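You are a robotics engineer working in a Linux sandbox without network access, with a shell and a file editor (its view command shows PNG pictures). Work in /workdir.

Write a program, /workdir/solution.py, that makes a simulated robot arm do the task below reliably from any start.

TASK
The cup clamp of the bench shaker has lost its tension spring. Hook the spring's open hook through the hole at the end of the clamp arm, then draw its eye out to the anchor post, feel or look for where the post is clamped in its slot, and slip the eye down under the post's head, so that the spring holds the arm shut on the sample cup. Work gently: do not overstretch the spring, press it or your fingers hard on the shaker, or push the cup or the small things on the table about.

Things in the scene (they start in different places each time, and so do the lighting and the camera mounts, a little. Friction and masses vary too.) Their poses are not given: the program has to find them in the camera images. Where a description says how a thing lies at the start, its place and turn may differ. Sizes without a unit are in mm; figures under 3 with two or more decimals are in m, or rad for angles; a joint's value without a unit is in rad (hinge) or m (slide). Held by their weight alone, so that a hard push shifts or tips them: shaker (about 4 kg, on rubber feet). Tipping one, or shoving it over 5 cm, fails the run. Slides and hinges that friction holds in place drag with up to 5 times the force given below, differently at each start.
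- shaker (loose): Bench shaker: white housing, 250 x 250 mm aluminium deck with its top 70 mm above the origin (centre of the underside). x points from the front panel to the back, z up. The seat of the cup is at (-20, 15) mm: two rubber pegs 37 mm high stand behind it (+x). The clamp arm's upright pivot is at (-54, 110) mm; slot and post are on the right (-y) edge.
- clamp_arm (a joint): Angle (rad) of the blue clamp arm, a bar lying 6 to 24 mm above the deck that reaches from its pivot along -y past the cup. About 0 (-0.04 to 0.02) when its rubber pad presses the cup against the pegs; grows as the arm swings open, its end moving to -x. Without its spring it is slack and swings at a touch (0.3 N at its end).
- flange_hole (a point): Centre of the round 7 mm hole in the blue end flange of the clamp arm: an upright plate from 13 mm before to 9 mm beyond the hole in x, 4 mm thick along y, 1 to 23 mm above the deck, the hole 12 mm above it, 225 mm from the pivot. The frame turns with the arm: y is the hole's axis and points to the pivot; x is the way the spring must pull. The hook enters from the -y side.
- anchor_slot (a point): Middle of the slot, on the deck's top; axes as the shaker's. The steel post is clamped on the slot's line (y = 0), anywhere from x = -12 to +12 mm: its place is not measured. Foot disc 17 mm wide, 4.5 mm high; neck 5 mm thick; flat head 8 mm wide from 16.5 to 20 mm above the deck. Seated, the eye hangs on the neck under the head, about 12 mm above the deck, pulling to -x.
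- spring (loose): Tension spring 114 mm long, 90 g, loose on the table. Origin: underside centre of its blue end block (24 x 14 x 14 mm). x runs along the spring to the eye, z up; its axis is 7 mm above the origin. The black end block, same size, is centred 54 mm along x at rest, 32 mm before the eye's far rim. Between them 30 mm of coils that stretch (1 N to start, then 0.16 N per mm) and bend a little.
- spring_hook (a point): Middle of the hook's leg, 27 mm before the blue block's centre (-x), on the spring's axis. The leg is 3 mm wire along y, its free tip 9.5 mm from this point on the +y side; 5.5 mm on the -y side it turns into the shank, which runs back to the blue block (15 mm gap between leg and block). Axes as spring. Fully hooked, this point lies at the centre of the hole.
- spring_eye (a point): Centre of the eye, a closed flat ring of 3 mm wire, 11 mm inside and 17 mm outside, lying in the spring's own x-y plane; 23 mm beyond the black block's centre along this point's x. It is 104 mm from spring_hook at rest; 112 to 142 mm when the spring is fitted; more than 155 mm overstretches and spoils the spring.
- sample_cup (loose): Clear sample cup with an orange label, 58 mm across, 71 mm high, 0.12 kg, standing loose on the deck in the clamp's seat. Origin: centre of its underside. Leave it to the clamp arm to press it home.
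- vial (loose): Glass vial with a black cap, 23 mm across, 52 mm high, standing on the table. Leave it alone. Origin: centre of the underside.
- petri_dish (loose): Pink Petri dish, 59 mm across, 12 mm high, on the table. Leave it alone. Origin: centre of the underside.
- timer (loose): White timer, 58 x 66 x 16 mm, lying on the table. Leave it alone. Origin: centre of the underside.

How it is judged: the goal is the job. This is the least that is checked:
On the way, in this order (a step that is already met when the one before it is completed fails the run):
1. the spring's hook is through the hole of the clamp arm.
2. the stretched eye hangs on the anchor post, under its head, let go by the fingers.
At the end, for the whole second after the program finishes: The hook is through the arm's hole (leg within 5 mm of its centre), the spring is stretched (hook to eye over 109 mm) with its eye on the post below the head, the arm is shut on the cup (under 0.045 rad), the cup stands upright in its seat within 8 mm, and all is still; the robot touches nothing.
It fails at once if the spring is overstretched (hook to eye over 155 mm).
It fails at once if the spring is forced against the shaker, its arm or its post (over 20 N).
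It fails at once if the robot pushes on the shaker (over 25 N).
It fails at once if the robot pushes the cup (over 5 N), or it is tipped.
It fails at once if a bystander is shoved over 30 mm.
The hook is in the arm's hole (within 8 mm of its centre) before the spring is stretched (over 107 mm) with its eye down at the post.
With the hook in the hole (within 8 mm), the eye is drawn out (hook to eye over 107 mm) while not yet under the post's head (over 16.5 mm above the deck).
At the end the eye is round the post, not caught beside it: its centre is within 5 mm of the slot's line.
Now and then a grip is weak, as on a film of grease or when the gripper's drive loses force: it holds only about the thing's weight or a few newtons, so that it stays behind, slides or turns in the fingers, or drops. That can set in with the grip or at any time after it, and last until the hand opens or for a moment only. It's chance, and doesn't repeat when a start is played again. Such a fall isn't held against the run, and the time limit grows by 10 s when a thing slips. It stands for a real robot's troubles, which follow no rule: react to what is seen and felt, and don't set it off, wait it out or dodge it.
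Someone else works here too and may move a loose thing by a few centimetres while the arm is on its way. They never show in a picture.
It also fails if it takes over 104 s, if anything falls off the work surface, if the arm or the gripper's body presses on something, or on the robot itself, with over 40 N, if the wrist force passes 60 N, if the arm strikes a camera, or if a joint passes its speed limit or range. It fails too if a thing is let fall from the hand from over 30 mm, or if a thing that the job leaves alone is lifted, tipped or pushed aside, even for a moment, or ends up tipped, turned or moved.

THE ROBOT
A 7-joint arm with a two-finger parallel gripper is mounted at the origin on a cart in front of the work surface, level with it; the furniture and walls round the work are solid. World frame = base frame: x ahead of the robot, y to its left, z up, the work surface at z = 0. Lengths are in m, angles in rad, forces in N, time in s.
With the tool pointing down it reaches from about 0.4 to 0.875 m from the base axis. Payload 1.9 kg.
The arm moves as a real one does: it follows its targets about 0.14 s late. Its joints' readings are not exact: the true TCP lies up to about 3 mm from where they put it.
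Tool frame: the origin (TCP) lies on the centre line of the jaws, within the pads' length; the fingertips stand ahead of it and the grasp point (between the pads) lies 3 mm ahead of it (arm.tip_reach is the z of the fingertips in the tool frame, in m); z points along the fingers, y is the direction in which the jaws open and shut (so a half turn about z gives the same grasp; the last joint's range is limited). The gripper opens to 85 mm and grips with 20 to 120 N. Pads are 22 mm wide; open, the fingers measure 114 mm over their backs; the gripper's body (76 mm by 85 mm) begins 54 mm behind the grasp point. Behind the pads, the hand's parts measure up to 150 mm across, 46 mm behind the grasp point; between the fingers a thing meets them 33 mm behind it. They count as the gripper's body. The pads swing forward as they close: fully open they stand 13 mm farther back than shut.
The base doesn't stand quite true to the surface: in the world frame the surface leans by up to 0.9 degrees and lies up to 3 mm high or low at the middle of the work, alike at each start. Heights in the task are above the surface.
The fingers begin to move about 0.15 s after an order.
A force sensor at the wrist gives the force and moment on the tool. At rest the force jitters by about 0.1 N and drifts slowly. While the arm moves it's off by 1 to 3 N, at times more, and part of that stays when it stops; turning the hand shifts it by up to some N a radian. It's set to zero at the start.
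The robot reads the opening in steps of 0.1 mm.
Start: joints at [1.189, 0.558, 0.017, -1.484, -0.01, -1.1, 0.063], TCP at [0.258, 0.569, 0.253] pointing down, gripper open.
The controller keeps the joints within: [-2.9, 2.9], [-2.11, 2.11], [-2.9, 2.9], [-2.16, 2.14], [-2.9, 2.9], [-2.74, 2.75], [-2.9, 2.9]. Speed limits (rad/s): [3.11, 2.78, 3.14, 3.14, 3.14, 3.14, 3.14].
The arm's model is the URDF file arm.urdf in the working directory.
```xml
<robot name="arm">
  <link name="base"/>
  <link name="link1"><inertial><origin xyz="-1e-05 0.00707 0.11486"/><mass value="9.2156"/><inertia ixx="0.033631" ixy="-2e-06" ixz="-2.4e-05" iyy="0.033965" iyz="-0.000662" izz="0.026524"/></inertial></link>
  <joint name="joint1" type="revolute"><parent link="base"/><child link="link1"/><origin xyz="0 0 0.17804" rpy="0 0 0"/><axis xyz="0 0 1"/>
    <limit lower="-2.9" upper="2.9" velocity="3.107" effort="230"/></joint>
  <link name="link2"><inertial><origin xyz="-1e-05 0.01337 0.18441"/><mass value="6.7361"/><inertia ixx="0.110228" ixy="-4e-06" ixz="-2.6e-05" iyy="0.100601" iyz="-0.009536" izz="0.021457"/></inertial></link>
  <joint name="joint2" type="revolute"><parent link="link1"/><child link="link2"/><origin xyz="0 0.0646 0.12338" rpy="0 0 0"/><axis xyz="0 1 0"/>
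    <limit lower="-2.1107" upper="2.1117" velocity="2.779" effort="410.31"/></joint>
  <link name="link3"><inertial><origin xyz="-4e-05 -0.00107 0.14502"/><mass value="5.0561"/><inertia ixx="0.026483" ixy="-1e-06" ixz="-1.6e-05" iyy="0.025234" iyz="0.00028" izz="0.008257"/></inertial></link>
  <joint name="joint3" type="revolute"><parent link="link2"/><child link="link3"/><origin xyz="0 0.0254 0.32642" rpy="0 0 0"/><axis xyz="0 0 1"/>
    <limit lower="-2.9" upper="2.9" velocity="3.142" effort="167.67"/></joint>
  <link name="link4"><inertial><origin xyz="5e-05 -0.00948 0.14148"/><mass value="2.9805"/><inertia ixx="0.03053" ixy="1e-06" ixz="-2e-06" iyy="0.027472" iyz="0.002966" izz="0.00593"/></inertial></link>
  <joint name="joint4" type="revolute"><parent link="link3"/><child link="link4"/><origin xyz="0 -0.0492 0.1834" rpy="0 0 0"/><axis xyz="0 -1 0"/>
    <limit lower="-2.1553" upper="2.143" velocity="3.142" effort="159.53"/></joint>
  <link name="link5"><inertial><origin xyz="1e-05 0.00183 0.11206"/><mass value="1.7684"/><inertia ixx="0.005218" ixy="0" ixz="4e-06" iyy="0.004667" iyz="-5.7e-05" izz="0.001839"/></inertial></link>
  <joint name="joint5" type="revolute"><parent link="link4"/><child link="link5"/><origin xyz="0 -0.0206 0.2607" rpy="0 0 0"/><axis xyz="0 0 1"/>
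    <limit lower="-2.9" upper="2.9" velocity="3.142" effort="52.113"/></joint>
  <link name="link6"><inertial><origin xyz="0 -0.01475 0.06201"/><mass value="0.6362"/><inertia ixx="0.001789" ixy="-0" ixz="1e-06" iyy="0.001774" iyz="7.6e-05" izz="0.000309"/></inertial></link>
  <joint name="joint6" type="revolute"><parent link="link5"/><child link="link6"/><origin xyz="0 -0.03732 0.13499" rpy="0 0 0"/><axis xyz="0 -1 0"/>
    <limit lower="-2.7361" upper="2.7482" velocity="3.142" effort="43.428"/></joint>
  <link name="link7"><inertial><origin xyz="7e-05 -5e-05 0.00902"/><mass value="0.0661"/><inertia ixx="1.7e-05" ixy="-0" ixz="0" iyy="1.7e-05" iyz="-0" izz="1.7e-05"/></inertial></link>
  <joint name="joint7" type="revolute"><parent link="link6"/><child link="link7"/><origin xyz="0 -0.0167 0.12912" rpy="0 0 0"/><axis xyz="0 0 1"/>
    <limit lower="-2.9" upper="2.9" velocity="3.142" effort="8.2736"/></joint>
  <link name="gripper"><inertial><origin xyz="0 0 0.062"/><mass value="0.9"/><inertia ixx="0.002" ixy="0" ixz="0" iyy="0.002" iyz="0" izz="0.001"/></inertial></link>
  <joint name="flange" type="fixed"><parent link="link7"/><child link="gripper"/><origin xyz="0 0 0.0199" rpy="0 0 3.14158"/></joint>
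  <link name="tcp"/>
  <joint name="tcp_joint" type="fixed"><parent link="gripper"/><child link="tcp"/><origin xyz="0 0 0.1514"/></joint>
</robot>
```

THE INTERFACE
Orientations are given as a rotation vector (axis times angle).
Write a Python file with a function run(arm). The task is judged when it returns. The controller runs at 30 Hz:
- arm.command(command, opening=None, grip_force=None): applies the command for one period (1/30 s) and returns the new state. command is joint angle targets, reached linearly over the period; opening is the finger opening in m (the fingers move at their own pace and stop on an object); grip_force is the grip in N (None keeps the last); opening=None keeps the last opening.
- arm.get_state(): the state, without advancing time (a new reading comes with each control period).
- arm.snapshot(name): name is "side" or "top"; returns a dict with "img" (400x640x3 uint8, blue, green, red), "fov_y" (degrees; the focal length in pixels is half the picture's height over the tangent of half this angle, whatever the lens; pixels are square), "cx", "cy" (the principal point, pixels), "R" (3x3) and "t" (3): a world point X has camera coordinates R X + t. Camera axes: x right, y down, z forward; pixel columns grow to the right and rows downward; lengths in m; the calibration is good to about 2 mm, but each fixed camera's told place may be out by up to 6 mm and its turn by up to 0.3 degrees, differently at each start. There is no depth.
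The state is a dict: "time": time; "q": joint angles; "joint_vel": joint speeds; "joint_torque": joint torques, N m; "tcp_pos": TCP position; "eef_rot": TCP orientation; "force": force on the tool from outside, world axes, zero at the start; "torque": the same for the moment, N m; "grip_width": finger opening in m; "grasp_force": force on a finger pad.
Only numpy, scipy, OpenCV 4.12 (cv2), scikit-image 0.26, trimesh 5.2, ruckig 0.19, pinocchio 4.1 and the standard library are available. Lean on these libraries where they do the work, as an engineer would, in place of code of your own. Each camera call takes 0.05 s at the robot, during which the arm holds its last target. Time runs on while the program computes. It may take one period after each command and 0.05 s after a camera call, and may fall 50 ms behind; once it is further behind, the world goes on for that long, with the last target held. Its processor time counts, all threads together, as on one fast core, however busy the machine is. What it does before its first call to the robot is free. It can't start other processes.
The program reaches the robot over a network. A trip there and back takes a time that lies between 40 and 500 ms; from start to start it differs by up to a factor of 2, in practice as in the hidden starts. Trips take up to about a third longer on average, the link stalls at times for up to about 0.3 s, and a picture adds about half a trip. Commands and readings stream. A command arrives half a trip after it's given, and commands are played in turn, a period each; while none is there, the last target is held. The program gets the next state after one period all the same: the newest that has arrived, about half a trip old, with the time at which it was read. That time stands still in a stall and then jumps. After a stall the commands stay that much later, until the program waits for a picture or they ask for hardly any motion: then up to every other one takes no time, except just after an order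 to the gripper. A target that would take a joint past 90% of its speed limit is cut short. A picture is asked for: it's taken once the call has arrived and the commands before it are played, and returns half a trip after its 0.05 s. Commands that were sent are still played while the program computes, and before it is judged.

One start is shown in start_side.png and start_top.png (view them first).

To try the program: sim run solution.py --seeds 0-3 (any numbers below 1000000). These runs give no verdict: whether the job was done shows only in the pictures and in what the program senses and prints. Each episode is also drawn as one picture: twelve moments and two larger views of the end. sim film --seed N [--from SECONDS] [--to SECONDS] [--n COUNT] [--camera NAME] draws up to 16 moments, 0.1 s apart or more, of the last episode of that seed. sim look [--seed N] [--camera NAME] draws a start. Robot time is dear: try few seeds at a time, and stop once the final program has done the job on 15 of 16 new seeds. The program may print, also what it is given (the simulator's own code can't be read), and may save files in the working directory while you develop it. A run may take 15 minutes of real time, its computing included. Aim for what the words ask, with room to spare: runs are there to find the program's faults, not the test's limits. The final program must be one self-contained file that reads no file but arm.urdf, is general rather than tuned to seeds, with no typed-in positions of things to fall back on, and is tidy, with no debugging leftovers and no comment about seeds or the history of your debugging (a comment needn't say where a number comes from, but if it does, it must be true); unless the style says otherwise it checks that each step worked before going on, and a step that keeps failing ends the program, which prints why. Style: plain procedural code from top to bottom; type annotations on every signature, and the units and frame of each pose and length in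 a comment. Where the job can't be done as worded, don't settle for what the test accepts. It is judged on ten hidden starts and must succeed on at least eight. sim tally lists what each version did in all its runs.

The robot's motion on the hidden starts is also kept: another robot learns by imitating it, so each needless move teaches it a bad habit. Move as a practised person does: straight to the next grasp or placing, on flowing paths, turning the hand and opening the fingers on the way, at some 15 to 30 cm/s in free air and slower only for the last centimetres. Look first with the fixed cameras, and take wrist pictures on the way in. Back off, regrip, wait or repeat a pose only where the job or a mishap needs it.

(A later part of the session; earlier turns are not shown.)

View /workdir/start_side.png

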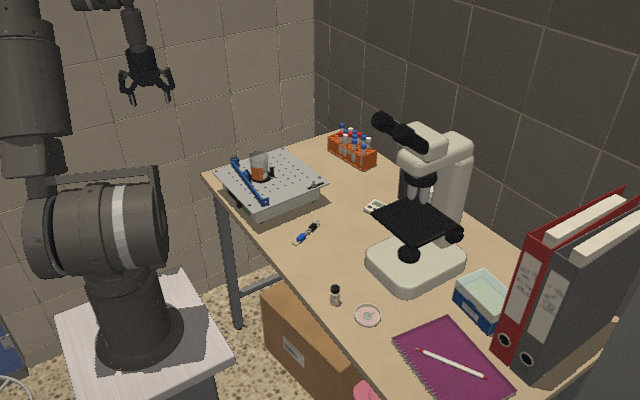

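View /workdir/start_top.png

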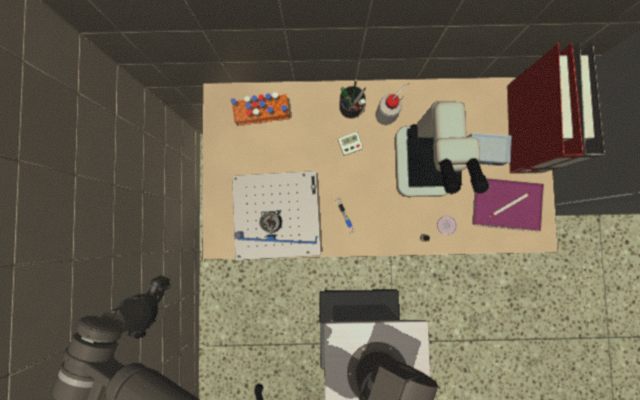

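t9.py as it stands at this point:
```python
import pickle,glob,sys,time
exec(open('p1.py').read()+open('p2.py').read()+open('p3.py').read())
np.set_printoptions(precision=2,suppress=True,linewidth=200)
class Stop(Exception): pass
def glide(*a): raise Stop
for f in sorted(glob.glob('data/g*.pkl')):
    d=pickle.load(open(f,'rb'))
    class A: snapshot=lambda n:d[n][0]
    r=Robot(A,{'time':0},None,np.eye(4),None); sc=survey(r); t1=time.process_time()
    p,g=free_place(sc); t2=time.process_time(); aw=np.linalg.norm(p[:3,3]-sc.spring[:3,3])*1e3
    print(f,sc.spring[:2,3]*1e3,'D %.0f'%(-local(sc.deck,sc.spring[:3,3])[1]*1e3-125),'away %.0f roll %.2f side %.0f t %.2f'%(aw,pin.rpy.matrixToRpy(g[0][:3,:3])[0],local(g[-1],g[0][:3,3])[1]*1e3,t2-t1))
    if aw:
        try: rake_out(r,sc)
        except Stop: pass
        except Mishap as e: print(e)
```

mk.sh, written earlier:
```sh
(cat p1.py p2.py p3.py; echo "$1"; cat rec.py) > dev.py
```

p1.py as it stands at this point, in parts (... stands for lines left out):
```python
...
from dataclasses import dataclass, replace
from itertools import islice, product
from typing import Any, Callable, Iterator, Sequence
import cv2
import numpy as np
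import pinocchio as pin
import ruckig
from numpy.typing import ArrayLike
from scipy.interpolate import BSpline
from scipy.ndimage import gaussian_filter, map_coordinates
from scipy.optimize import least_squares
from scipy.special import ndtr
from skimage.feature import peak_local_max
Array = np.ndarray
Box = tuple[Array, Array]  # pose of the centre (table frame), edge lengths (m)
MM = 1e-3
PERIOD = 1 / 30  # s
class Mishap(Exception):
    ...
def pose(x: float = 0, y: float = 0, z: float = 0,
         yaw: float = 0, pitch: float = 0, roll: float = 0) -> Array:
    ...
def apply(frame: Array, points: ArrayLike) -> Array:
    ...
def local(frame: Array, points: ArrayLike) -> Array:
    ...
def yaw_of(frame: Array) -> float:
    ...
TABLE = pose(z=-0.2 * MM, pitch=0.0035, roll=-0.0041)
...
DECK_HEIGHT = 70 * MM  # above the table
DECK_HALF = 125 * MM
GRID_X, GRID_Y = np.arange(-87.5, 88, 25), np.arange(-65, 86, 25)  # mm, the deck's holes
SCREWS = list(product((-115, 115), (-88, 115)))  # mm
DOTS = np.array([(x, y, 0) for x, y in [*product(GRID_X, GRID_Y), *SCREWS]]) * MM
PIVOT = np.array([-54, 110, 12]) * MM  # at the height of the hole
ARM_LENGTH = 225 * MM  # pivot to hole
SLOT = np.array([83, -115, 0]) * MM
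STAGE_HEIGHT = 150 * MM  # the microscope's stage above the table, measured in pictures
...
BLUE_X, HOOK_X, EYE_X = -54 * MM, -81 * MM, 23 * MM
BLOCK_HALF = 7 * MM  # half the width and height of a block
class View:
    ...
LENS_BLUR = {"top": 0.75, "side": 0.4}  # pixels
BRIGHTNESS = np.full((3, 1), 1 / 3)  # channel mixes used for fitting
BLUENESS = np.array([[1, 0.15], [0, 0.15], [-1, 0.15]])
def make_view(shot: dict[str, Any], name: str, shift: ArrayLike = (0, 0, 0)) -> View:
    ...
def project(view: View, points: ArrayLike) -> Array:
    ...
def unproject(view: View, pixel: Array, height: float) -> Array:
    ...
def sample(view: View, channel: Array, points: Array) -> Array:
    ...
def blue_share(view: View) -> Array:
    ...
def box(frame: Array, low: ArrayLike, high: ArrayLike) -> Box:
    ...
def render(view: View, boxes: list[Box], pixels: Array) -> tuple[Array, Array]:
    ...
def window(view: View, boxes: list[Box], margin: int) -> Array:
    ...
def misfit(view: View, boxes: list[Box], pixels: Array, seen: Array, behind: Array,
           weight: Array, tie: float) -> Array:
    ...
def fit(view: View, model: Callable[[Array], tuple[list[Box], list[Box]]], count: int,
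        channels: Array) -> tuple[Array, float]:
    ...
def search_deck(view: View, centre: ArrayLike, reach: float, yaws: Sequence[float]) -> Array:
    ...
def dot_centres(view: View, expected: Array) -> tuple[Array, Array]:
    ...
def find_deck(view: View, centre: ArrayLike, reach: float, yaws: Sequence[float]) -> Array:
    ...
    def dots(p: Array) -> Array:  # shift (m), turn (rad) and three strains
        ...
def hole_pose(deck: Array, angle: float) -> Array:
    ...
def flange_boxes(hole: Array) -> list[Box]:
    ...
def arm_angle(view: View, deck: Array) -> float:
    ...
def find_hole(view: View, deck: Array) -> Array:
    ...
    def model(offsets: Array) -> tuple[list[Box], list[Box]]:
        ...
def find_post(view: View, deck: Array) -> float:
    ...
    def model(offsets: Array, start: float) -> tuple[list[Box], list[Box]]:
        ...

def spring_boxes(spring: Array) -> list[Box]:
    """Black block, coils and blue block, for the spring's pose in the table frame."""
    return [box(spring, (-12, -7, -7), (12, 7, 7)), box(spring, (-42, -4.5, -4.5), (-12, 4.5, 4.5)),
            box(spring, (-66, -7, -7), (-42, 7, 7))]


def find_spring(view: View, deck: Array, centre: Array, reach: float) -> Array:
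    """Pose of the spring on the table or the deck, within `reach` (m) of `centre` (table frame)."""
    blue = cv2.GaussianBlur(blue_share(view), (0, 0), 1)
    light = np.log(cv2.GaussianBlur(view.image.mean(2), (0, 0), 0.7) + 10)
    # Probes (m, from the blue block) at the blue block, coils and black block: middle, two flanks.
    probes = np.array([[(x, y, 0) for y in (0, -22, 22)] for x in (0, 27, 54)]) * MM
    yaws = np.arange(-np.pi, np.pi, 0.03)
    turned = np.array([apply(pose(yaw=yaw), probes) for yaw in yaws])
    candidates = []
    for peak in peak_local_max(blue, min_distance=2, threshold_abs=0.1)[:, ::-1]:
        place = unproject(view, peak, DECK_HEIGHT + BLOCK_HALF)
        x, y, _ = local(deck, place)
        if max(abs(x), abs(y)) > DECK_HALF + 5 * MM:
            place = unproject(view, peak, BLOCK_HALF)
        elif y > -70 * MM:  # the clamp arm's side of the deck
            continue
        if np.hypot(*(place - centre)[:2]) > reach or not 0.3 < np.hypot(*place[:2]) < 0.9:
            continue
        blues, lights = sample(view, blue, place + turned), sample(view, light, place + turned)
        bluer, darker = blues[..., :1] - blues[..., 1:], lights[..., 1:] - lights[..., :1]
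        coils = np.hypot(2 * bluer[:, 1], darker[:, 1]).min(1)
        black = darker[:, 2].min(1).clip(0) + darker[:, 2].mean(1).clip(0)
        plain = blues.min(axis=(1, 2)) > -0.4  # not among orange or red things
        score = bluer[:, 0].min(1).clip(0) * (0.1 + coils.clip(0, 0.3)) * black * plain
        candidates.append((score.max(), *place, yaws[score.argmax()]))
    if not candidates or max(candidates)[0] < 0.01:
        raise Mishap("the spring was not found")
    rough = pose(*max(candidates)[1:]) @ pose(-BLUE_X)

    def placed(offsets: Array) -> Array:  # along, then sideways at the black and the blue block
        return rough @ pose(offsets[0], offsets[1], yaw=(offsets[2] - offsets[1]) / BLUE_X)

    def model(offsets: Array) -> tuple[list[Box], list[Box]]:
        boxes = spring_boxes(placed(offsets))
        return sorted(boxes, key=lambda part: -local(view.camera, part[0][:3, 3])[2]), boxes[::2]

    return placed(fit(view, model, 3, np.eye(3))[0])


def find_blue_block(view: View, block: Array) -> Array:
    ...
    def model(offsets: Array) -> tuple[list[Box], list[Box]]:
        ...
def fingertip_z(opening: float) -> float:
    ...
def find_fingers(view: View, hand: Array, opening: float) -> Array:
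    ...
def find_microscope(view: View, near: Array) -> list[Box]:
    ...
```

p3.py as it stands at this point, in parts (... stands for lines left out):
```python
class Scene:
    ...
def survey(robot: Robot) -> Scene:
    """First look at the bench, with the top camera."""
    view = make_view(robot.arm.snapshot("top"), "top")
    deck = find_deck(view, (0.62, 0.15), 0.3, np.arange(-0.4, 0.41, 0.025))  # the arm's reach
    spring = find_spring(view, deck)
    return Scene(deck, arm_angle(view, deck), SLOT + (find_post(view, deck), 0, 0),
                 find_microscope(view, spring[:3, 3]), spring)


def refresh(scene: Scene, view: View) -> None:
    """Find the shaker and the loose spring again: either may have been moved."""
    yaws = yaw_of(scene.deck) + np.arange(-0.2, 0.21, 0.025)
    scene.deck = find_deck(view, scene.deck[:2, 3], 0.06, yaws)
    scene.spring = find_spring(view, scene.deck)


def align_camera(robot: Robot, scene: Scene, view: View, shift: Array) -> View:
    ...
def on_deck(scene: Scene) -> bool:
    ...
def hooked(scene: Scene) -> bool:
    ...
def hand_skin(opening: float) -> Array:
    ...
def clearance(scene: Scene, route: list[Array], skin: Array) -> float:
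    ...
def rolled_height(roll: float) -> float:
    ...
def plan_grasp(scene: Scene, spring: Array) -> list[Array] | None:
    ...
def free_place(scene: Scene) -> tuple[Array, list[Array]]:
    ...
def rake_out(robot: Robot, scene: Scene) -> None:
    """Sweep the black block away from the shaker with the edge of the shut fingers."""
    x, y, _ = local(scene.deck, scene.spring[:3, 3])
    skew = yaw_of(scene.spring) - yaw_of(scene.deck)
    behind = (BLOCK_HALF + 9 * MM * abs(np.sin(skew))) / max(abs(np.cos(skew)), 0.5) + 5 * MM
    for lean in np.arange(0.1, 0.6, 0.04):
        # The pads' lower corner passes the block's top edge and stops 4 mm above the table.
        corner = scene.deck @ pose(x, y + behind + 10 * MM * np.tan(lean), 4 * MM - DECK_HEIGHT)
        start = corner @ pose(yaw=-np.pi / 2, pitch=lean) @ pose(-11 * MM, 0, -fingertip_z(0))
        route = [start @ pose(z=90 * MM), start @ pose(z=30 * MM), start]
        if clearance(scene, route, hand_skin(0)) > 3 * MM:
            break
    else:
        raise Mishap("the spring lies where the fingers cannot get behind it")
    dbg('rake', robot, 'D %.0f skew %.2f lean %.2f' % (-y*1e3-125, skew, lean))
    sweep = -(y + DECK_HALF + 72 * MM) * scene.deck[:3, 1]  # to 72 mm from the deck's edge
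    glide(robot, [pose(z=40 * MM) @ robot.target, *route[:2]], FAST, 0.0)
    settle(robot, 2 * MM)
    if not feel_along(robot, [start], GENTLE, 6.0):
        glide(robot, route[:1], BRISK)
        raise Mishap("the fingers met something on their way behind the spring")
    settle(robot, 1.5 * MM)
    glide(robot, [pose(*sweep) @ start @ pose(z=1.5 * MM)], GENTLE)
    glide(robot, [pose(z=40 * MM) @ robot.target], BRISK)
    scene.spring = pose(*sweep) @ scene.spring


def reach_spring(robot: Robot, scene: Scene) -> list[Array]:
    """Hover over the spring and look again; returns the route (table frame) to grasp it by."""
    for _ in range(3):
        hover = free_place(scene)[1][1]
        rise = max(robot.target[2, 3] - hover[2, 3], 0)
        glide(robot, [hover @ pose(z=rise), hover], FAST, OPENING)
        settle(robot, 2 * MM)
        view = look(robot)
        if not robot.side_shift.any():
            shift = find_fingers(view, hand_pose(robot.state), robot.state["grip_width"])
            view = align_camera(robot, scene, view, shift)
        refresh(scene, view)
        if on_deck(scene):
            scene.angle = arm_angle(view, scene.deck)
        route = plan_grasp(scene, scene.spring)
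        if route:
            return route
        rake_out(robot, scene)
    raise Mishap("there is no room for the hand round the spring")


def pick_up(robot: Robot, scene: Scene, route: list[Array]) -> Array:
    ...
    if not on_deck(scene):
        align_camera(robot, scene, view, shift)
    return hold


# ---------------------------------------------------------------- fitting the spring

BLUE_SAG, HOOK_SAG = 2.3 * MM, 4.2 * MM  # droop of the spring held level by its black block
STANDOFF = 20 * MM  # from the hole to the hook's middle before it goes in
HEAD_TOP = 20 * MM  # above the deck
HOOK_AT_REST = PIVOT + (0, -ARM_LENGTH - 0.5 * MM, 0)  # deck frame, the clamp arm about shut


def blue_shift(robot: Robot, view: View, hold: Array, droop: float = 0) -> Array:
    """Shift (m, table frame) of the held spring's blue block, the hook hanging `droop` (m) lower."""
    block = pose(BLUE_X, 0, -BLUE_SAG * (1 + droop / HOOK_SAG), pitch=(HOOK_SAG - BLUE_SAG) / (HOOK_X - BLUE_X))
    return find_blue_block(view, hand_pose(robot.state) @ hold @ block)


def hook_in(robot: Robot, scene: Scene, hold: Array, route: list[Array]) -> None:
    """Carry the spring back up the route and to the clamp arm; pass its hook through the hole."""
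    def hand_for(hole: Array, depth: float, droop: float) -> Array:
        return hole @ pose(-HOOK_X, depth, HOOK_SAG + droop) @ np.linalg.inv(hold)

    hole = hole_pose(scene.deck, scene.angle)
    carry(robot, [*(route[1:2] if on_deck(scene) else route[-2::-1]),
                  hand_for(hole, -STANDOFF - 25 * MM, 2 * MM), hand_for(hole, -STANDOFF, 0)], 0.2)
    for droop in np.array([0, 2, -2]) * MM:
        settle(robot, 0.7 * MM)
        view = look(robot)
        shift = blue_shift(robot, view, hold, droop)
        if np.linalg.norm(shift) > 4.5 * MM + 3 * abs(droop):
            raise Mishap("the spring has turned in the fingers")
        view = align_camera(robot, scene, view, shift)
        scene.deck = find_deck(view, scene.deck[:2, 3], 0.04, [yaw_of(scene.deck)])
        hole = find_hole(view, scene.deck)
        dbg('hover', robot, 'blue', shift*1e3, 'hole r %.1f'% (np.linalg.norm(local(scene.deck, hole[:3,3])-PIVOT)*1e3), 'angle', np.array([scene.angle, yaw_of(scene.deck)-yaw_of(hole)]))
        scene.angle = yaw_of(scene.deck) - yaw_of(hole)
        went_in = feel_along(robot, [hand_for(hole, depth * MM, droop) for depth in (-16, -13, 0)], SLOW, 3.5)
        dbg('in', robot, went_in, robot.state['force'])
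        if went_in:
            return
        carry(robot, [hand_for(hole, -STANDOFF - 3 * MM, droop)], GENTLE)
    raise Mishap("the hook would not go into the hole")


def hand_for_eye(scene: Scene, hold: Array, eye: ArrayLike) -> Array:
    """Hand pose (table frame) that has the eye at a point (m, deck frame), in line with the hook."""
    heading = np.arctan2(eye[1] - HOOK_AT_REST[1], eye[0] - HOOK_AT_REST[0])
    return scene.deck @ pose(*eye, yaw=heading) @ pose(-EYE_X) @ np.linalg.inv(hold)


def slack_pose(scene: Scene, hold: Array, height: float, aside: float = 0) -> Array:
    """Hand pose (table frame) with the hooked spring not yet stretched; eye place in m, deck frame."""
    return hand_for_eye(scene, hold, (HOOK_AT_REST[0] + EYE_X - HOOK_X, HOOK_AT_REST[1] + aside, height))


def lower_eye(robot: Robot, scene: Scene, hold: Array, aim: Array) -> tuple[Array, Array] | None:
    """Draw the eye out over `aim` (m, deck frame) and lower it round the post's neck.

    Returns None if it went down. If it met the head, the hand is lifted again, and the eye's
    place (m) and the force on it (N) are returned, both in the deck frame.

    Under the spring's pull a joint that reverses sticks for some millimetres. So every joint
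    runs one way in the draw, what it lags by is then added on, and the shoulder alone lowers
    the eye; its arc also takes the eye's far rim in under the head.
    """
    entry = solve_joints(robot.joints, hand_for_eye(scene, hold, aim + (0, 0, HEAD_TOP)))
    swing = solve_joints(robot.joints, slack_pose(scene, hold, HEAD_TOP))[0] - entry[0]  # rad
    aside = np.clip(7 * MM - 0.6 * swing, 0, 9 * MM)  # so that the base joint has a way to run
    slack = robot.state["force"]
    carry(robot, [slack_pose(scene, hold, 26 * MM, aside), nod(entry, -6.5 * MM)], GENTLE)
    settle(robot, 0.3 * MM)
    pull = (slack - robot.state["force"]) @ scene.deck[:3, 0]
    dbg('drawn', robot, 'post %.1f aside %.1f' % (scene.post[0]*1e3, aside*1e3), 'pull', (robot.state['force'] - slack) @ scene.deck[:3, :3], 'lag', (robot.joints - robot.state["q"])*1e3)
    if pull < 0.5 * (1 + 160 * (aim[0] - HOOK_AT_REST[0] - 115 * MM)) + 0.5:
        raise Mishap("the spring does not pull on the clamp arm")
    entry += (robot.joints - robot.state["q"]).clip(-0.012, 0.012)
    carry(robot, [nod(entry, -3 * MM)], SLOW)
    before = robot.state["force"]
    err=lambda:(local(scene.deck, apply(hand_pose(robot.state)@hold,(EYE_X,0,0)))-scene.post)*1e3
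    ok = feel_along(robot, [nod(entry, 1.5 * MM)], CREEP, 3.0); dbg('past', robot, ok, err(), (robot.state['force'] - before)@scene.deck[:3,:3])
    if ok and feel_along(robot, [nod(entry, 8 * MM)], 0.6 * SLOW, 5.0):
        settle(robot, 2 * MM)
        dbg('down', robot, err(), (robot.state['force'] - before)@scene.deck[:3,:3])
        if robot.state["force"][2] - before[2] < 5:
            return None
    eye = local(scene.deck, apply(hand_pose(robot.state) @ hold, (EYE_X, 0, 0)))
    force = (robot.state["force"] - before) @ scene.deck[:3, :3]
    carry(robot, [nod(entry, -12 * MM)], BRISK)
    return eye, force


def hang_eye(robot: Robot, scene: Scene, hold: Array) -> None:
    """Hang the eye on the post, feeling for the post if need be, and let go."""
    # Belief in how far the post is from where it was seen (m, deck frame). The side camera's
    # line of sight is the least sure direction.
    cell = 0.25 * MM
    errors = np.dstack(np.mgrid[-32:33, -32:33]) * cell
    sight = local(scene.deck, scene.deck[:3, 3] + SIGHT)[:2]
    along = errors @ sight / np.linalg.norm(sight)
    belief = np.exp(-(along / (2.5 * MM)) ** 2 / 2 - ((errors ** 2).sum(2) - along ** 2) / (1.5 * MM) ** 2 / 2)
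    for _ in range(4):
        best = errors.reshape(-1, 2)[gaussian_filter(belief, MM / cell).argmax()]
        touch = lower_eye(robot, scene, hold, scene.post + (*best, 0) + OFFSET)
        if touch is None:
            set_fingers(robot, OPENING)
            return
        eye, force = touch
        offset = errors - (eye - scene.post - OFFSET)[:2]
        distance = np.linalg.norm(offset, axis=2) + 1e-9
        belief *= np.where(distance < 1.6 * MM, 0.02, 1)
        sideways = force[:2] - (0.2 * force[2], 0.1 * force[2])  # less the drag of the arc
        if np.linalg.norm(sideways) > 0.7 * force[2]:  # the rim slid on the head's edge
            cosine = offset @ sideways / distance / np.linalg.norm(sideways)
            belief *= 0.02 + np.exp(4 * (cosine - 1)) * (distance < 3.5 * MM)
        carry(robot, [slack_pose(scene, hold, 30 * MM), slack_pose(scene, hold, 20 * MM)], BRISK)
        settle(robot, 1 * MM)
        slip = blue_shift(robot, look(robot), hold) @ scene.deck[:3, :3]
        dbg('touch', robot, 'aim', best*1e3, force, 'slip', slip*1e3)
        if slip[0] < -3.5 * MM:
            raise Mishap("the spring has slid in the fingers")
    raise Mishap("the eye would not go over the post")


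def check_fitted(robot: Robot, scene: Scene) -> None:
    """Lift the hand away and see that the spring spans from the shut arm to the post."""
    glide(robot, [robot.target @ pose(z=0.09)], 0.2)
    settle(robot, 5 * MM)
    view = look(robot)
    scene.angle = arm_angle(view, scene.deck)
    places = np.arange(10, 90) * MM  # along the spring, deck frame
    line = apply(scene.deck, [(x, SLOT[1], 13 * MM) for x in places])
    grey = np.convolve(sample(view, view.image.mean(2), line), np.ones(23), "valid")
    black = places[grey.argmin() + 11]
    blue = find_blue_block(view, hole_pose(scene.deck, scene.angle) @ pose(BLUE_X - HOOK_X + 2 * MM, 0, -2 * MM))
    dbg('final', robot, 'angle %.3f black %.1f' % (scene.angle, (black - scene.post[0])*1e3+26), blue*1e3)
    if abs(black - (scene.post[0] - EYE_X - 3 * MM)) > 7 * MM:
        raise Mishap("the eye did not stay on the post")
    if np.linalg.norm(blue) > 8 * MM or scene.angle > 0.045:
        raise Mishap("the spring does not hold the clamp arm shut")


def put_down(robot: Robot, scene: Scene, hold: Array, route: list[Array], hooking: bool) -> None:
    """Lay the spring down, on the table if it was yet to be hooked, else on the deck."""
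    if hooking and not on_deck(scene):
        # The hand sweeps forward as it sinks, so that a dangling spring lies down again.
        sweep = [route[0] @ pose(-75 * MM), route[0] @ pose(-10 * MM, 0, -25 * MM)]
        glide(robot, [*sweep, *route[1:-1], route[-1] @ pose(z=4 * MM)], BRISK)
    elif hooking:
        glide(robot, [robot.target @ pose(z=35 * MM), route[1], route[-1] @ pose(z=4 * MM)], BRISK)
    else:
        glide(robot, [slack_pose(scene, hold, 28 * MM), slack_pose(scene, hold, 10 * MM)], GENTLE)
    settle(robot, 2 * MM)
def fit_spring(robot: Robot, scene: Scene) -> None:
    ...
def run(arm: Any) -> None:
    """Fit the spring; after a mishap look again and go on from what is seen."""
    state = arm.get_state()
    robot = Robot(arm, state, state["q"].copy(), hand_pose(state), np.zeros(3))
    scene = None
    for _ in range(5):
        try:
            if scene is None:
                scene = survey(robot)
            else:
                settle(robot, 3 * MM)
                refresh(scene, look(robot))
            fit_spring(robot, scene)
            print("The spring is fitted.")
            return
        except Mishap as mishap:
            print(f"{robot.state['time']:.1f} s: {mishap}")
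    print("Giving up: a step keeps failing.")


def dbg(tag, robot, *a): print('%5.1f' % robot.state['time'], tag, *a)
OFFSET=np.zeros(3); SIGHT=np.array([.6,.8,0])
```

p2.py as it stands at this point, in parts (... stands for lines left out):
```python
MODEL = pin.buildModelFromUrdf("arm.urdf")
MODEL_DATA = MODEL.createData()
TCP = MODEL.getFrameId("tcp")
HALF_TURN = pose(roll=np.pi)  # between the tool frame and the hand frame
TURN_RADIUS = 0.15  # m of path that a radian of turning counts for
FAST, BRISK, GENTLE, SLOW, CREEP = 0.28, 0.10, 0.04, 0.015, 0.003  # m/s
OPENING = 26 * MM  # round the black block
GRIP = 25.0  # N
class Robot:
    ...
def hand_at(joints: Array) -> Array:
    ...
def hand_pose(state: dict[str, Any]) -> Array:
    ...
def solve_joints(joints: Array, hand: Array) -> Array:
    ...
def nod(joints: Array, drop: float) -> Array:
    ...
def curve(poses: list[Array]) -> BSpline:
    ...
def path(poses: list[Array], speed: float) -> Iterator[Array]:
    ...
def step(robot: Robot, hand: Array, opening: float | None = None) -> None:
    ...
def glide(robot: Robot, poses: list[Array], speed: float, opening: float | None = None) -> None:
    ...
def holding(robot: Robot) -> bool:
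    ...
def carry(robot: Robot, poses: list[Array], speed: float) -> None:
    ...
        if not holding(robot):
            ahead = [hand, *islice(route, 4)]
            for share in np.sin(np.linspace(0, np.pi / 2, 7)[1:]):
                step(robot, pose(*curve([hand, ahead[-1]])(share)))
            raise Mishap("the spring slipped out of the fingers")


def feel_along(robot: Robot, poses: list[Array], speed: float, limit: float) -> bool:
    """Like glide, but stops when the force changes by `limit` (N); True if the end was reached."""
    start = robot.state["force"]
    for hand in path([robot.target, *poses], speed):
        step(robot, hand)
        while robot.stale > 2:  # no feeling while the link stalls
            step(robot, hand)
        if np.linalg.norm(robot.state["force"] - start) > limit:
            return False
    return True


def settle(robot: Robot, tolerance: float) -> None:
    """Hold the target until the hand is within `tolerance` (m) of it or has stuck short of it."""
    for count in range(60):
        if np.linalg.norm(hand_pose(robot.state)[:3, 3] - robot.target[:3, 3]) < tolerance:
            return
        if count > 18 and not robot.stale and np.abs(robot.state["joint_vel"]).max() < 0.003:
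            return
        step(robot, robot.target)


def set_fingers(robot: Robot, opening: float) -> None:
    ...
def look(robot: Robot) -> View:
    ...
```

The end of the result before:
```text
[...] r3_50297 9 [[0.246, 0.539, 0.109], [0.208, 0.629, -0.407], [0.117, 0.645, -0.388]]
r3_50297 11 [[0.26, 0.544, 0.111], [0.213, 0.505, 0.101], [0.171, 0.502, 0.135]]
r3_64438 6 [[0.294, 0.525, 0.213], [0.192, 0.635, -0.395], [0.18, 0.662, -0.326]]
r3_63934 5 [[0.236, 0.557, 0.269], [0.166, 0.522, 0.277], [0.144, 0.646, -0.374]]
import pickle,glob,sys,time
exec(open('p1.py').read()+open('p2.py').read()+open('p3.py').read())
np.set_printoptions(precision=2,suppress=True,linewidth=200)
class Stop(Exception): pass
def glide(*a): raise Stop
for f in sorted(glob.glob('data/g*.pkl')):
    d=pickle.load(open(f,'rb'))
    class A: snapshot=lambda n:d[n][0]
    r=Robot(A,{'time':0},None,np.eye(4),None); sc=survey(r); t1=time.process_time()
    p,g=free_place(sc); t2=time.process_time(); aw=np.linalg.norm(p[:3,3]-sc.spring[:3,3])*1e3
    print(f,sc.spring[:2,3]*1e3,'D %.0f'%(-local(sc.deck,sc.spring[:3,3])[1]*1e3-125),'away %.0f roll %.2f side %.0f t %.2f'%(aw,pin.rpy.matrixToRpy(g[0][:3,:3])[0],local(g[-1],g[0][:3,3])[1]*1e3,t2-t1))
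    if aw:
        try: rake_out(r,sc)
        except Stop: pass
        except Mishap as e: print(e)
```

```bash
cd /workdir && export OMP_NUM_THREADS=1 OPENBLAS_NUM_THREADS=1; python - <<'E'
s=open('p1.py').read()
s=s.replace('''def find_spring(view: View, deck: Array, centre: Array, reach: float) -> Array:
    """Pose of the spring on the table or the deck, within `reach` (m) of `centre` (table frame)."""''','''def find_spring(view: View, deck: Array, angle: float, centre: Array, reach: float) -> Array:
    """Pose of the spring, on the table or the deck, within `reach` (m) of `centre` (table frame).

    `angle` (rad) is that of the clamp arm, which is as blue as the spring's block.
    """''')
s=s.replace('''        elif y > -70 * MM:  # the clamp arm's side of the deck
''','''        elif y > -70 * MM or local(hole_pose(deck, angle), place)[0] < 14 * MM:
''')
open('p1.py','w').write(s)
s=open('p3.py').read()
s=s.replace('''    spring = find_spring(view, deck)
    return Scene(deck, arm_angle(view, deck), SLOT + (find_post(view, deck), 0, 0),
                 find_microscope(view, spring[:3, 3]), spring)''','''    angle = arm_angle(view, deck)
    spring = find_spring(view, deck, angle, apply(deck, SLOT), 0.45)
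    return Scene(deck, angle, SLOT + (find_post(view, deck), 0, 0),
                 find_microscope(view, spring[:3, 3]), spring)''')
s=s.replace('''def refresh(scene: Scene, view: View) -> None:
    """Find the shaker and the loose spring again: either may have been moved."""''','''def refresh(scene: Scene, view: View, reach: float) -> None:
    """Find the shaker again, and the spring within `reach` (m) of where it last was."""''')
s=s.replace("scene.spring = find_spring(view, scene.deck)","scene.spring = find_spring(view, scene.deck, scene.angle, scene.spring[:3, 3], reach)")
s=s.replace("        refresh(scene, view)\n","        refresh(scene, view, 0.15)\n").replace("refresh(scene, look(robot))","refresh(scene, look(robot), 0.3)")
a=s.index('def blue_shift'); b=s.index('def hook_in')
s=s[:a]+'''def blue_shift(robot: Robot, view: View, hold: Array, sag: float) -> Array:
    """Shift (m, table frame) of the held spring's blue block, if its hook hangs `sag` (m) low."""
    block = pose(BLUE_X, 0, -BLUE_SHARE * sag, pitch=(1 - BLUE_SHARE) * sag / (HOOK_X - BLUE_X))
    return find_blue_block(view, hand_pose(robot.state) @ hold @ block)


'''+s[b:]
s=s.replace("BLUE_SAG, HOOK_SAG = 2.3 * MM, 4.2 * MM  # droop of the spring held level by its black block","HOOK_SAG = 4.2 * MM  # usual droop of the hook when the black block is held level\nBLUE_SHARE = 0.55  # of the hook's droop, at the blue block")
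s=s.replace("blue_shift(robot, view, hold, droop)","blue_shift(robot, view, hold, HOOK_SAG + droop)")
a=s.index('def slack_pose'); b=s.index('def check_fitted')
s=s[:a]+'''def slack_pose(scene: Scene, hold: Array, height: float, aside: float = 0) -> Array:
    """Hand pose (table frame) with the hooked spring not yet stretched; eye place in m, deck frame."""
    return hand_for_eye(scene, hold, (HOOK_AT_REST[0] - 5 * MM + EYE_X - HOOK_X, HOOK_AT_REST[1] + aside, height))


def sight_post(robot: Robot, scene: Scene, hold: Array) -> Array:
    """Raise the hooked spring, still slack, and line the side camera up with it once more.

    The hook now bears on the top of the hole, so the blue block's height is known, which the
    camera cannot tell from its distance. Returns the camera's line of sight (level, deck frame).
    """
    base = [solve_joints(robot.joints, hand)[0] for hand in
            (slack_pose(scene, hold, HEAD_TOP), hand_for_eye(scene, hold, scene.post + (0, 0, HEAD_TOP)))]
    aside = np.clip(7 * MM - 0.6 * (base[0] - base[1]), 0, 9 * MM)  # a way for the base joint to run
    carry(robot, [slack_pose(scene, hold, 24 * MM, aside)], 1.5 * GENTLE)
    settle(robot, 1.5 * MM)
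    view = look(robot)
    height = local(scene.deck, apply(hand_pose(robot.state), hold[:3, 3]))[2]
    shift = blue_shift(robot, view, hold, height - PIVOT[2] - 2 * MM) @ scene.deck[:3, :3]
    sight = (scene.post - local(scene.deck, view.camera[:3, 3])) * (1, 1, 0)
    along = sight * shift[1] / sight[1]
    dbg('sight', robot, 'shift', shift*1e3, 'rest x %.1f'%((shift-along)[0]*1e3), 'aside %.1f'%(aside*1e3), 'angle %.3f'%arm_angle(view, scene.deck), 'deck', local(scene.deck, find_deck(view, scene.deck[:2, 3], 0.04, [yaw_of(scene.deck)])@np.append(scene.post,1)[:4][:4] if 0 else apply(find_deck(view, scene.deck[:2, 3], 0.04, [yaw_of(scene.deck)]), scene.post))*1e3-scene.post*1e3)
    if abs(shift[1]) > 6 * MM or abs(shift[0] - along[0]) > 4 * MM:
        raise Mishap("the spring has shifted in the fingers")
    align_camera(robot, scene, view, scene.deck[:3, :3] @ along)
    scene.angle = arm_angle(view, pose(*scene.deck[:3, :3] @ along) @ scene.deck)
    return sight / np.linalg.norm(sight)


def lower_eye(robot: Robot, scene: Scene, hold: Array, aim: Array) -> tuple[Array, Array] | None:
    """Draw the eye out over `aim` (m, deck frame) and lower it round the post's neck.

    Returns None if it went down. If it met the head, the hand is lifted again, and the eye's
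    place (m) and the force on it (N) are returned, both in the deck frame.

    Under the spring's pull a joint that reverses sticks for some millimetres. So every joint
    runs one way in the draw, what it lags by is then added on, and the shoulder alone lowers
    the eye; its arc also takes the eye's far rim in under the head.
    """
    entry = solve_joints(robot.joints, hand_for_eye(scene, hold, aim + (0, 0, HEAD_TOP)))
    slack = robot.state["force"]
    carry(robot, [nod(entry, -6.5 * MM)], GENTLE)
    settle(robot, 0.3 * MM)
    pull = (slack - robot.state["force"]) @ scene.deck[:3, 0]
    dbg('drawn', robot, 'post %.1f' % (scene.post[0]*1e3), 'pull', (robot.state['force'] - slack) @ scene.deck[:3, :3], 'need %.1f'%(0.5 * (1 + 160 * (aim[0] - HOOK_AT_REST[0] - 115 * MM)) + 0.5), 'lag', (robot.joints - robot.state["q"])*1e3)
    if pull < 0.5 * (1 + 160 * (aim[0] - HOOK_AT_REST[0] - 115 * MM)) + 0.5:
        raise Mishap("the spring does not pull on the clamp arm")
    entry += (robot.joints - robot.state["q"]).clip(-0.012, 0.012)
    carry(robot, [nod(entry, -3 * MM)], SLOW)
    before = robot.state["force"]

    def blocked(force: Array) -> bool:  # rubbing sideways on the head does not count
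        return force[2] - before[2] > 3.5 or np.linalg.norm(force - before) > 9

    err=lambda:(local(scene.deck, apply(hand_pose(robot.state)@hold,(EYE_X,0,0)))-scene.post)*1e3
    ok = feel_along(robot, [nod(entry, 1.5 * MM)], CREEP, blocked); dbg('past', robot, ok, err(), (robot.state['force'] - before)@scene.deck[:3,:3])
    if ok and feel_along(robot, [nod(entry, 8 * MM)], 0.6 * SLOW, blocked):
        settle(robot, 2 * MM)
        dbg('down', robot, err(), (robot.state['force'] - before)@scene.deck[:3,:3])
        if not blocked(robot.state["force"]):
            if PROBE: probe(robot, scene, err)
            return None
    eye = local(scene.deck, apply(hand_pose(robot.state) @ hold, (EYE_X, 0, 0)))
    force = (robot.state["force"] - before) @ scene.deck[:3, :3]
    carry(robot, [nod(entry, -12 * MM)], BRISK)
    return eye, force


def hang_eye(robot: Robot, scene: Scene, hold: Array) -> None:
    """Hang the eye on the post, feeling for the post if need be, and let go."""
    # Belief in how far the post is from where it was seen (m, deck frame). The side camera's
    # line of sight is the least sure direction.
    cell = 0.25 * MM
    errors = np.dstack(np.mgrid[-32:33, -32:33]) * cell
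    along = errors @ sight_post(robot, scene, hold)[:2]
    belief = np.exp(-(along / (2 * MM)) ** 2 / 2 - ((errors ** 2).sum(2) - along ** 2) / (1.5 * MM) ** 2 / 2)
    for count in range(4):
        if count:
            sight_post(robot, scene, hold)
        best = errors.reshape(-1, 2)[gaussian_filter(belief, MM / cell).argmax()]
        touch = lower_eye(robot, scene, hold, scene.post + (*best, 0) + OFFSET)
        if touch is None:
            set_fingers(robot, OPENING)
            return
        eye, force = touch
        dbg('touch', robot, 'aim', best*1e3, force)
        offset = errors - (eye - scene.post - OFFSET)[:2]
        distance = np.linalg.norm(offset, axis=2) + 1e-9
        belief *= np.where(distance < 1.6 * MM, 0.02, 1)
        sideways = force[:2] - (0.2 * force[2], 0.1 * force[2])  # less the drag of the arc
        if np.linalg.norm(sideways) > 0.55 * force[2]:  # the rim slid on the head's edge
            cosine = offset @ sideways / distance / np.linalg.norm(sideways)
            belief *= 0.02 + np.exp(4 * (cosine - 1)) * (distance < 3.5 * MM)
    raise Mishap("the eye would not go over the post")


'''+s[b:]
s=s.replace("feel_along(robot, [start], GENTLE, 6.0)","feel_along(robot, [start], GENTLE, changed(robot, 6.0))").replace("SLOW, 3.5)","SLOW, changed(robot, 3.5))")
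s=s.replace("OFFSET=np.zeros(3); SIGHT=np.array([.6,.8,0])",'''OFFSET=np.array([-.5,-1.0,0])*MM; PROBE=False
def probe(robot, scene, err):
    home=robot.target; R=scene.deck[:3,:3]; out=[]
    for ax,sg in (1,-1),(1,1),(1,0),(0,-1),(0,1),(0,0):
        d=R[:,ax]*sg
        if not sg: glide(robot,[home],SLOW); continue
        rows=[]; f0=None
        for h in path([robot.target,pose(*(d*.012))@home],.005):
            step(robot,h); e=err()[ax]; f=-robot.state['force']@d; rows.append((e,f))
            if len(rows)>25 and f-min(r[1] for r in rows[-15:])>2.5 and e*sg>-1: break
        for _ in range(8): step(robot,robot.target); rows.append((err()[ax],-robot.state['force']@d))
        out.append(rows)
    import pickle; pickle.dump(out,open('data/probe_%d.pkl'%(scene.post[0]*1e5),'wb')); print('probe',int(scene.post[0]*1e5))
''')
open('p3.py','w').write(s)
s=open('p2.py').read()
a=s.index('def feel_along'); b=s.index('def settle')
s=s[:a]+'''def changed(robot: Robot, limit: float) -> Callable[[Array], bool]:
    """A test of whether a force (N) differs from the present one by more than `limit`."""
    start = robot.state["force"]
    return lambda force: np.linalg.norm(force - start) > limit


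def feel_along(robot: Robot, poses: list[Array], speed: float, blocked: Callable[[Array], bool]) -> bool:
    """Like glide, but stops at a force (N) that counts as `blocked`; True if the end was reached."""
    for hand in path([robot.target, *poses], speed):
        step(robot, hand)
        while robot.stale > 2:  # no feeling while the link stalls
            step(robot, hand)
        if blocked(robot.state["force"]):
            return False
    return True


'''+s[b:]
open('p2.py','w').write(s)
E
sed -i 's/ find_deck(view, scene.deck\[:2, 3\], 0.04, \[yaw_of(scene.deck)\])@np.append(scene.post,1)\[:4\]\[:4\] if 0 else//' p3.py
python t9.py | awk '{print}' | head -40; sh mk.sh "TAG='r4'; PROBE=True"; sim run dev.py --seeds 2,3,10,6
```

```text
data/g0.pkl [492.92   4.45] D 117 away 0 roll 0.00 side 0 t 0.01
data/g02200.pkl [514.17  54.1 ] D 163 away 0 roll 0.00 side 0 t 0.01
data/g1.pkl [579.97  26.54] D 151 away 0 roll 0.00 side 0 t 0.01
data/g10082.pkl [610.    19.29] D 197 away 0 roll 0.00 side 0 t 0.00
data/g10963.pkl [520.66  36.2 ] D 147 away 0 roll 0.00 side 0 t 0.01
data/g13938.pkl [504.18 116.7 ] D 22 away 30 roll 0.14 side 0 t 0.40
  0.0 rake D 22 skew 0.07 lean 0.58
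data/g2.pkl [616.26 -17.95] D 133 away 0 roll 0.00 side 30 t 0.01
data/g21132.pkl [594.55  86.81] D 44 away 15 roll 0.00 side 0 t 0.10
  0.0 rake D 44 skew 0.81 lean 0.30
data/g3.pkl [558.33 -37.83] D 289 away 0 roll -0.07 side 55 t 0.04
data/g35939.pkl [503.08 -28.03] D 198 away 0 roll 0.00 side 0 t 0.01
data/g37122.pkl [564.49  37.18] D 135 away 0 roll 0.00 side 0 t 0.01
data/g43839.pkl [547.38  64.84] D 93 away 0 roll 0.00 side 0 t 0.01
data/g46396.pkl [580.14  94.66] D 40 away 15 roll 0.14 side 0 t 0.15
  0.0 rake D 40 skew 0.31 lean 0.34
data/g47034.pkl [497.98   8.19] D 117 away 0 roll 0.00 side 0 t 0.01
data/g48364.pkl [501.   13.8] D 233 away 0 roll 0.00 side 0 t 0.01
data/g65805.pkl [589.48 -18.54] D 115 away 0 roll 0.00 side 30 t 0.01
data/g73461.pkl [521.64   8.33] D 76 away 0 roll 0.00 side 0 t 0.01
data/g73778.pkl [512.42 -23.29] D 277 away 0 roll 0.00 side 30 t 0.01
data/g76370.pkl [586.75  91.83] D 161 away 0 roll 0.00 side 0 t 0.00
data/g76818.pkl [537.9    5.07] D 145 away 0 roll 0.00 side 0 t 0.01
data/g83864.pkl [574.15  78.13] D 33 away 30 roll 0.00 side 0 t 0.31
  0.0 rake D 33 skew 0.35 lean 0.38
data/g85429.pkl [538.79  29.18] D 67 away 0 roll 0.00 side 0 t 0.01
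data/g86838.pkl [603.55  34.84] D 67 away 0 roll 0.00 side 0 t 0.01
data/g89799.pkl [529.49  49.64] D 231 away 0 roll 0.00 side 0 t 0.00
seed 2: ran (41.22 s, 0.83 s of it while the program computed)
  peaks (forces smoothed over 0.04 s; joint_speed as a share of its limit): {'wrist_N': 15.59, 'joint_speed': 0.17}; upsets: ['spring was moved 19 mm at 3.0 s']
  printed:
      6.7 pick roll -0.00 yaw -0.09 side 0 blue [-0.22 -1.14 -0.  ] 13.2 False
      9.6 hover blue [-0.39  1.44  0.  ] hole r 226.0 angle [0.14 0.14]
     11.2 in True [-0.41 -0.23 -0.69]
     12.6 sight shift [-1.23 -1.26 -0.  ] rest x -0.5 aside 0.0 angle 0.034 deck [ 0.09 -0.37  0.  ]
     14.9 drawn post 88.0 pull [-5.47 -1.07 -0.25] need 3.1 lag [ 0.02 -0.55  0.05  0.22 -1.2   1.69  0.31]
     17.0 past False [-1.08 -1.14 20.2 ] [ 1.04 -2.56  4.18]
     17.6 touch aim [0. 0.] [ 1.04 -2.56  4.18]
     19.5 sight shift [ 0.74 -0.21 -0.  ] rest x 0.9 aside 0.0 angle 0.021 deck [-0.06 -0.35  0.  ]
     21.8 drawn post 88.0 pull [-7.56  0.68 -0.49] need 3.1 lag [-0.05 -0.45  0.02  0.2   0.18  1.24 -0.19]
     24.1 past True [-1.68 -3.58 19.1 ] [0.26 1.05 1.03]
     25.1 down [-3.3  -4.33 13.69] [0.48 1.59 0.71]
    probe 8803
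     39.8 final angle -0.011 black 1.0 [ 1.39  1.05 -0.  ]
    The spring is fitted.
    log 64438
seed 3: ran (31.42 s, 0.68 s of it while the program computed)
  peaks (forces smoothed over 0.04 s; joint_speed as a share of its limit): {'wrist_N': 9.56, 'joint_speed': 0.16}; upsets: ['spring was moved 25 mm at 2.7 s']
  printed:
      6.9 pick roll 0.00 yaw -0.14 side 0 blue [-0.1  -0.04  0.  ] 13.2 False
     10.2 hover blue [-0.46 -0.22  0.  ] hole r 225.6 angle [0.1 0.1]
     12.0 in True [ 0.05 -0.69 -1.58]
     13.5 sight shift [-0.71 -2.56  0.  ] rest x 1.2 aside 0.0 angle 0.034 deck [0.52 0.11 0.  ]
     15.6 drawn post 80.6 pull [-4.48 -2.4   0.03] need 2.5 lag [ 0.13 -0.41 -0.13 -0.04 -1.26  1.24  0.47]
     17.9 past True [-1.2  -0.95 19.15] [0.67 1.48 0.61]
     19.0 down [-2.5  -1.97 13.68] [0.96 2.84 1.08]
    probe 8062
     30.0 final angle -0.012 black 1.4 [ 1.61  0.07 -0.  ]
    The spring is fitted.
    log 63934
seed 10: stopped at 104.01 s: out of time (104.01 s, 2.34 s of it while the program computed)
  peaks (forces smoothed over 0.04 s; joint_speed as a share of its limit): {'wrist_N': 10.65, 'joint_speed': 0.53}
  printed:
      4.7 rake D 42 skew 0.32 lean 0.30
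     16.6 pick roll 0.00 yaw -0.09 side 0 blue [-1.33  2.15 -0.  ] 13.1 False
     19.3 hover blue [0.13 0.72 0.  ] hole r 225.8 angle [0.13 0.14]
     20.9 in True [ 0.31 -0.1  -1.27]
     22.6 sight shift [-0.38 -1.78  0.  ] rest x 0.6 aside 0.0 angle 0.026 deck [-0.    0.14  0.  ]
     24.5 drawn post 74.1 pull [-4.02 -2.8  -0.22] need 2.0 lag [-0.02  0.    0.53  0.16 -0.17  0.28  0.14]
     26.3 past False [ 0.64 -0.77 21.46] [1.08 0.66 3.89]
     27.0 touch aim [0. 0.] [1.08 0.66 3.89]
     28.6 sight shift [ 1.38 -0.77  0.  ] rest x 1.8 aside 0.0 angle 0.016 deck [0.23 0.14 0.  ]
     30.5 drawn post 74.1 pull [-4.93 -1.01 -0.33] need 1.9 lag [-0.01 -0.   -0.25  0.22 -0.15  0.4  -0.05]
     32.3 past False [-1.13 -1.38 21.24] [1.38 0.27 3.76]
     33.0 touch aim [-1.   -0.75] [1.38 0.27 3.76]
     34.6 sight shift [ 1.55 -0.73 -0.  ] rest x 2.0 aside 0.0 angle 0.016 deck [0.21 0.06 0.  ]
     36.6 drawn post 74.1 pull [-4.96 -1.52 -0.1 ] need 2.0 lag [-5.95  3.81 -0.2   5.96 -0.01 -0.55 -0.63]
     38.5 past False [ 0.21  1.8  21.14] [-0.46  1.    3.9 ]
     39.2 touch aim [0.   2.25] [-0.46  1.    3.9 ]
     40.9 sight shift [ 1.8  -0.62  0.  ] rest x 2.2 aside 0.0 angle 0.014 deck [0.25 0.06 0.  ]
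     43.0 drawn post 74.1 pull [-4.26 -1.07 -0.66] need 2.0 lag [-7.03  5.73 -0.19  9.41 -0.05 -2.41 -1.58]
     45.0 past False [-0.43 -3.02 21.21] [-1.06  1.14  3.9 ]
     45.7 touch aim [-0.5 -2.5] [-1.06  1.14  3.9 ]
    49.6 s: the eye would not go over the post
     53.8 pick roll -0.00 yaw -0.02 side 0 blue [-0.04  1.88  0.  ] 13.6 True
     55.2 sight shift [-1.3   1.19 -0.  ] rest x -2.0 aside 0.0 angle 0.023 deck [ 0.   -0.15  0.  ]
     57.1 drawn post 74.1 pull [-4.92  0.54 -0.31] need 2.0 lag [-0.06  0.01 -0.35  0.12 -0.21  0.25  0.  ]
     58.9 past False [ 0.05 -1.18 21.13] [ 1.69 -0.02  3.96]
     59.6 touch aim [0. 0.] [ 1.69 -0.02  3.96]
     61.4 sight shift [-2.89 -0.05  0.  ] rest x -2.9 aside 0.0 angle 0.033 deck [0.09 0.02 0.  ]
     62.9 drawn post 74.1 pull [-3.94  0.24 -0.78] need 1.9 lag [-0.06  0.03 -0.32  0.5   0.77  0.06 -0.18]
     64.9 past False [-1.3  -2.64 20.83] [1.11 1.98 3.93]
     65.6 touch aim [-1.5 -1. ] [1.11 1.98 3.93]
     67.2 sight shift [-3.    0.06  0.  ] rest x -3.0 aside 0.0 angle 0.033 deck [-0.01  0.06  0.  ]
     69.1 drawn post 74.1 pull [-4.7  -0.09 -0.3 ] need 2.0 lag [-0.1   0.13 -0.42  0.16  0.67  0.05 -0.14]
     71.0 past False [ 0.04  0.78 20.73] [1.08 1.72 3.64]
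     71.7 touch aim [0. 2.] [1.08 1.72 3.64]
     73.3 sight shift [-3.03 -0.2   0.  ] rest x -2.9 aside 0.0 angle 0.033 deck [-0.09 -0.02  0.  ]
     75.2 drawn post 74.1 pull [-4.15 -0.46 -0.53] need 1.9 lag [-0.06  0.05  0.8   0.1  -0.97  0.12 -0.01]
     77.1 past False [-1.82 -0.09 20.59] [ 0.53 -1.06  3.62]
     77.9 touch aim [-1.75  0.75] [ 0.53 -1.06  3.62]
    81.2 s: the eye would not go over the post
     85.6 pick roll 0.00 yaw -0.04 side 0 blue [-0.5   1.27 -0.  ] 13.5 True
     87.2 sight shift [-2.15  0.29 -0.  ] rest x -2.3 aside 0.0 angle 0.031 deck [-0.1   0.06  0.  ]
     88.9 drawn post 74.1 pull [-3.33  0.05 -0.89] need 2.0 lag [-0.08  0.05 -0.22  0.33  0.61  0.19 -0.14]
     90.7 past False [ 0.28 -1.27 21.17] [1.79 0.99 3.78]
     91.4 touch aim [0. 0.] [1.79 0.99 3.78]
     93.0 sight shift [-2.21  0.3   0.  ] rest x -2.4 aside 0.0 angle 0.029 deck [0.08 0.1  0.  ]
     94.9 drawn post 74.1 pull [-4.03 -0.32 -0.41] need 1.9 lag [-0.    0.03 -0.42  0.11 -0.77  0.16  0.01]
     96.8 past False [-1.45 -1.76 20.81] [1.11 2.21 3.9 ]
     97.6 touch aim [-1.5 -0.5] [1.11 2.21 3.9 ]
     99.4 sight shift [-2.45  0.06  0.  ] rest x -2.5 aside 0.0 angle 0.029 deck [0.13 0.09 0.  ]
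    101.3 drawn post 74.1 pull [-4.35 -0.28 -0.33] need 2.0 lag [-0.07  0.03  0.6   0.07 -0.18  0.14 -0.  ]
    103.2 past False [ 0.19  0.91 20.7 ] [1.71 1.35 3.62]
    EXC ry
        step(robot, hand)
        ~~~~^^^^^^^^^^^^^
      File "/workdir/dev.py", line 541, in step
        state = robot.arm.command(robot.joints, opening, None if opening is None else GRIP)
      File "/workdir/dev.py", line 1029, in command
        def command(s,q,o=None,g=None): r=s.a.command(q,o,g); s.log.append(('c',r,np.array(q),o)); return r
                                          ~~~~~~~~~~~^^^^^^^
    Over: ended
    
    log 46396
seed 6: ran (51.82 s, 0.87 s of it while the program computed)
  peaks (forces smoothed over 0.04 s; joint_speed as a share of its limit): {'wrist_N': 20.68, 'joint_speed': 0.28}
  printed:
      7.5 pick roll -0.00 yaw 0.51 side 0 blue [-0.22 -1.61 -0.  ] 13.2 False
     11.0 hover blue [-0.44  1.65  0.  ] hole r 225.6 angle [0.17 0.18]
     12.7 in True [ 0.11 -1.36 -0.96]
     14.6 sight shift [-0.51 -2.25  0.  ] rest x 0.8 aside 0.0 angle 0.032 deck [-0.09 -0.13  0.  ]
     17.0 drawn post 86.4 pull [-5.29 -2.82 -0.47] need 3.0 lag [ 0.09 -0.53  0.59  0.17 -1.34  1.54  0.43]
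     18.9 past False [-0.75 -1.29 20.83] [0.49 1.1  3.76]
     19.6 touch aim [0. 0.] [0.49 1.1  3.76]
     21.6 sight shift [ 0.8  -0.43  0.  ] rest x 1.1 aside 0.0 angle 0.017 deck [-0.29 -0.44  0.  ]
     23.9 drawn post 86.4 pull [-7.25  0.21 -0.75] need 3.1 lag [-0.05 -0.46  0.57  0.14  0.03  1.16 -0.07]
     25.7 past False [ 0.58  0.18 21.08] [1.59 1.77 3.57]
     26.4 touch aim [1.  1.5] [1.59 1.77 3.57]
     28.3 sight shift [ 1.06 -0.38  0.  ] rest x 1.3 aside 0.0 angle 0.018 deck [-0.19  0.    0.  ]
     30.5 drawn post 86.4 pull [-6.87  0.52 -0.52] need 2.9 lag [-0.18 -0.3  -0.46  0.38  0.03  0.87 -0.35]
     32.9 past True [-2.25 -3.2  19.21] [0.89 1.98 0.7 ]
     33.9 down [-3.82 -4.1  13.82] [1.47 2.36 1.66]
    probe 8644
     50.3 final angle -0.019 black 0.6 [ 1.94  1.25 -0.  ]
    The spring is fitted.
    log 73778
seed 2 drawn, picture: /workdir/pics/film_47_2.png
seed 3 drawn, picture: /workdir/pics/film_47_3.png
seed 6 drawn, picture: /workdir/pics/film_47_6.png
seed 10 drawn, picture: /workdir/pics/film_47_10.png
4 run
```

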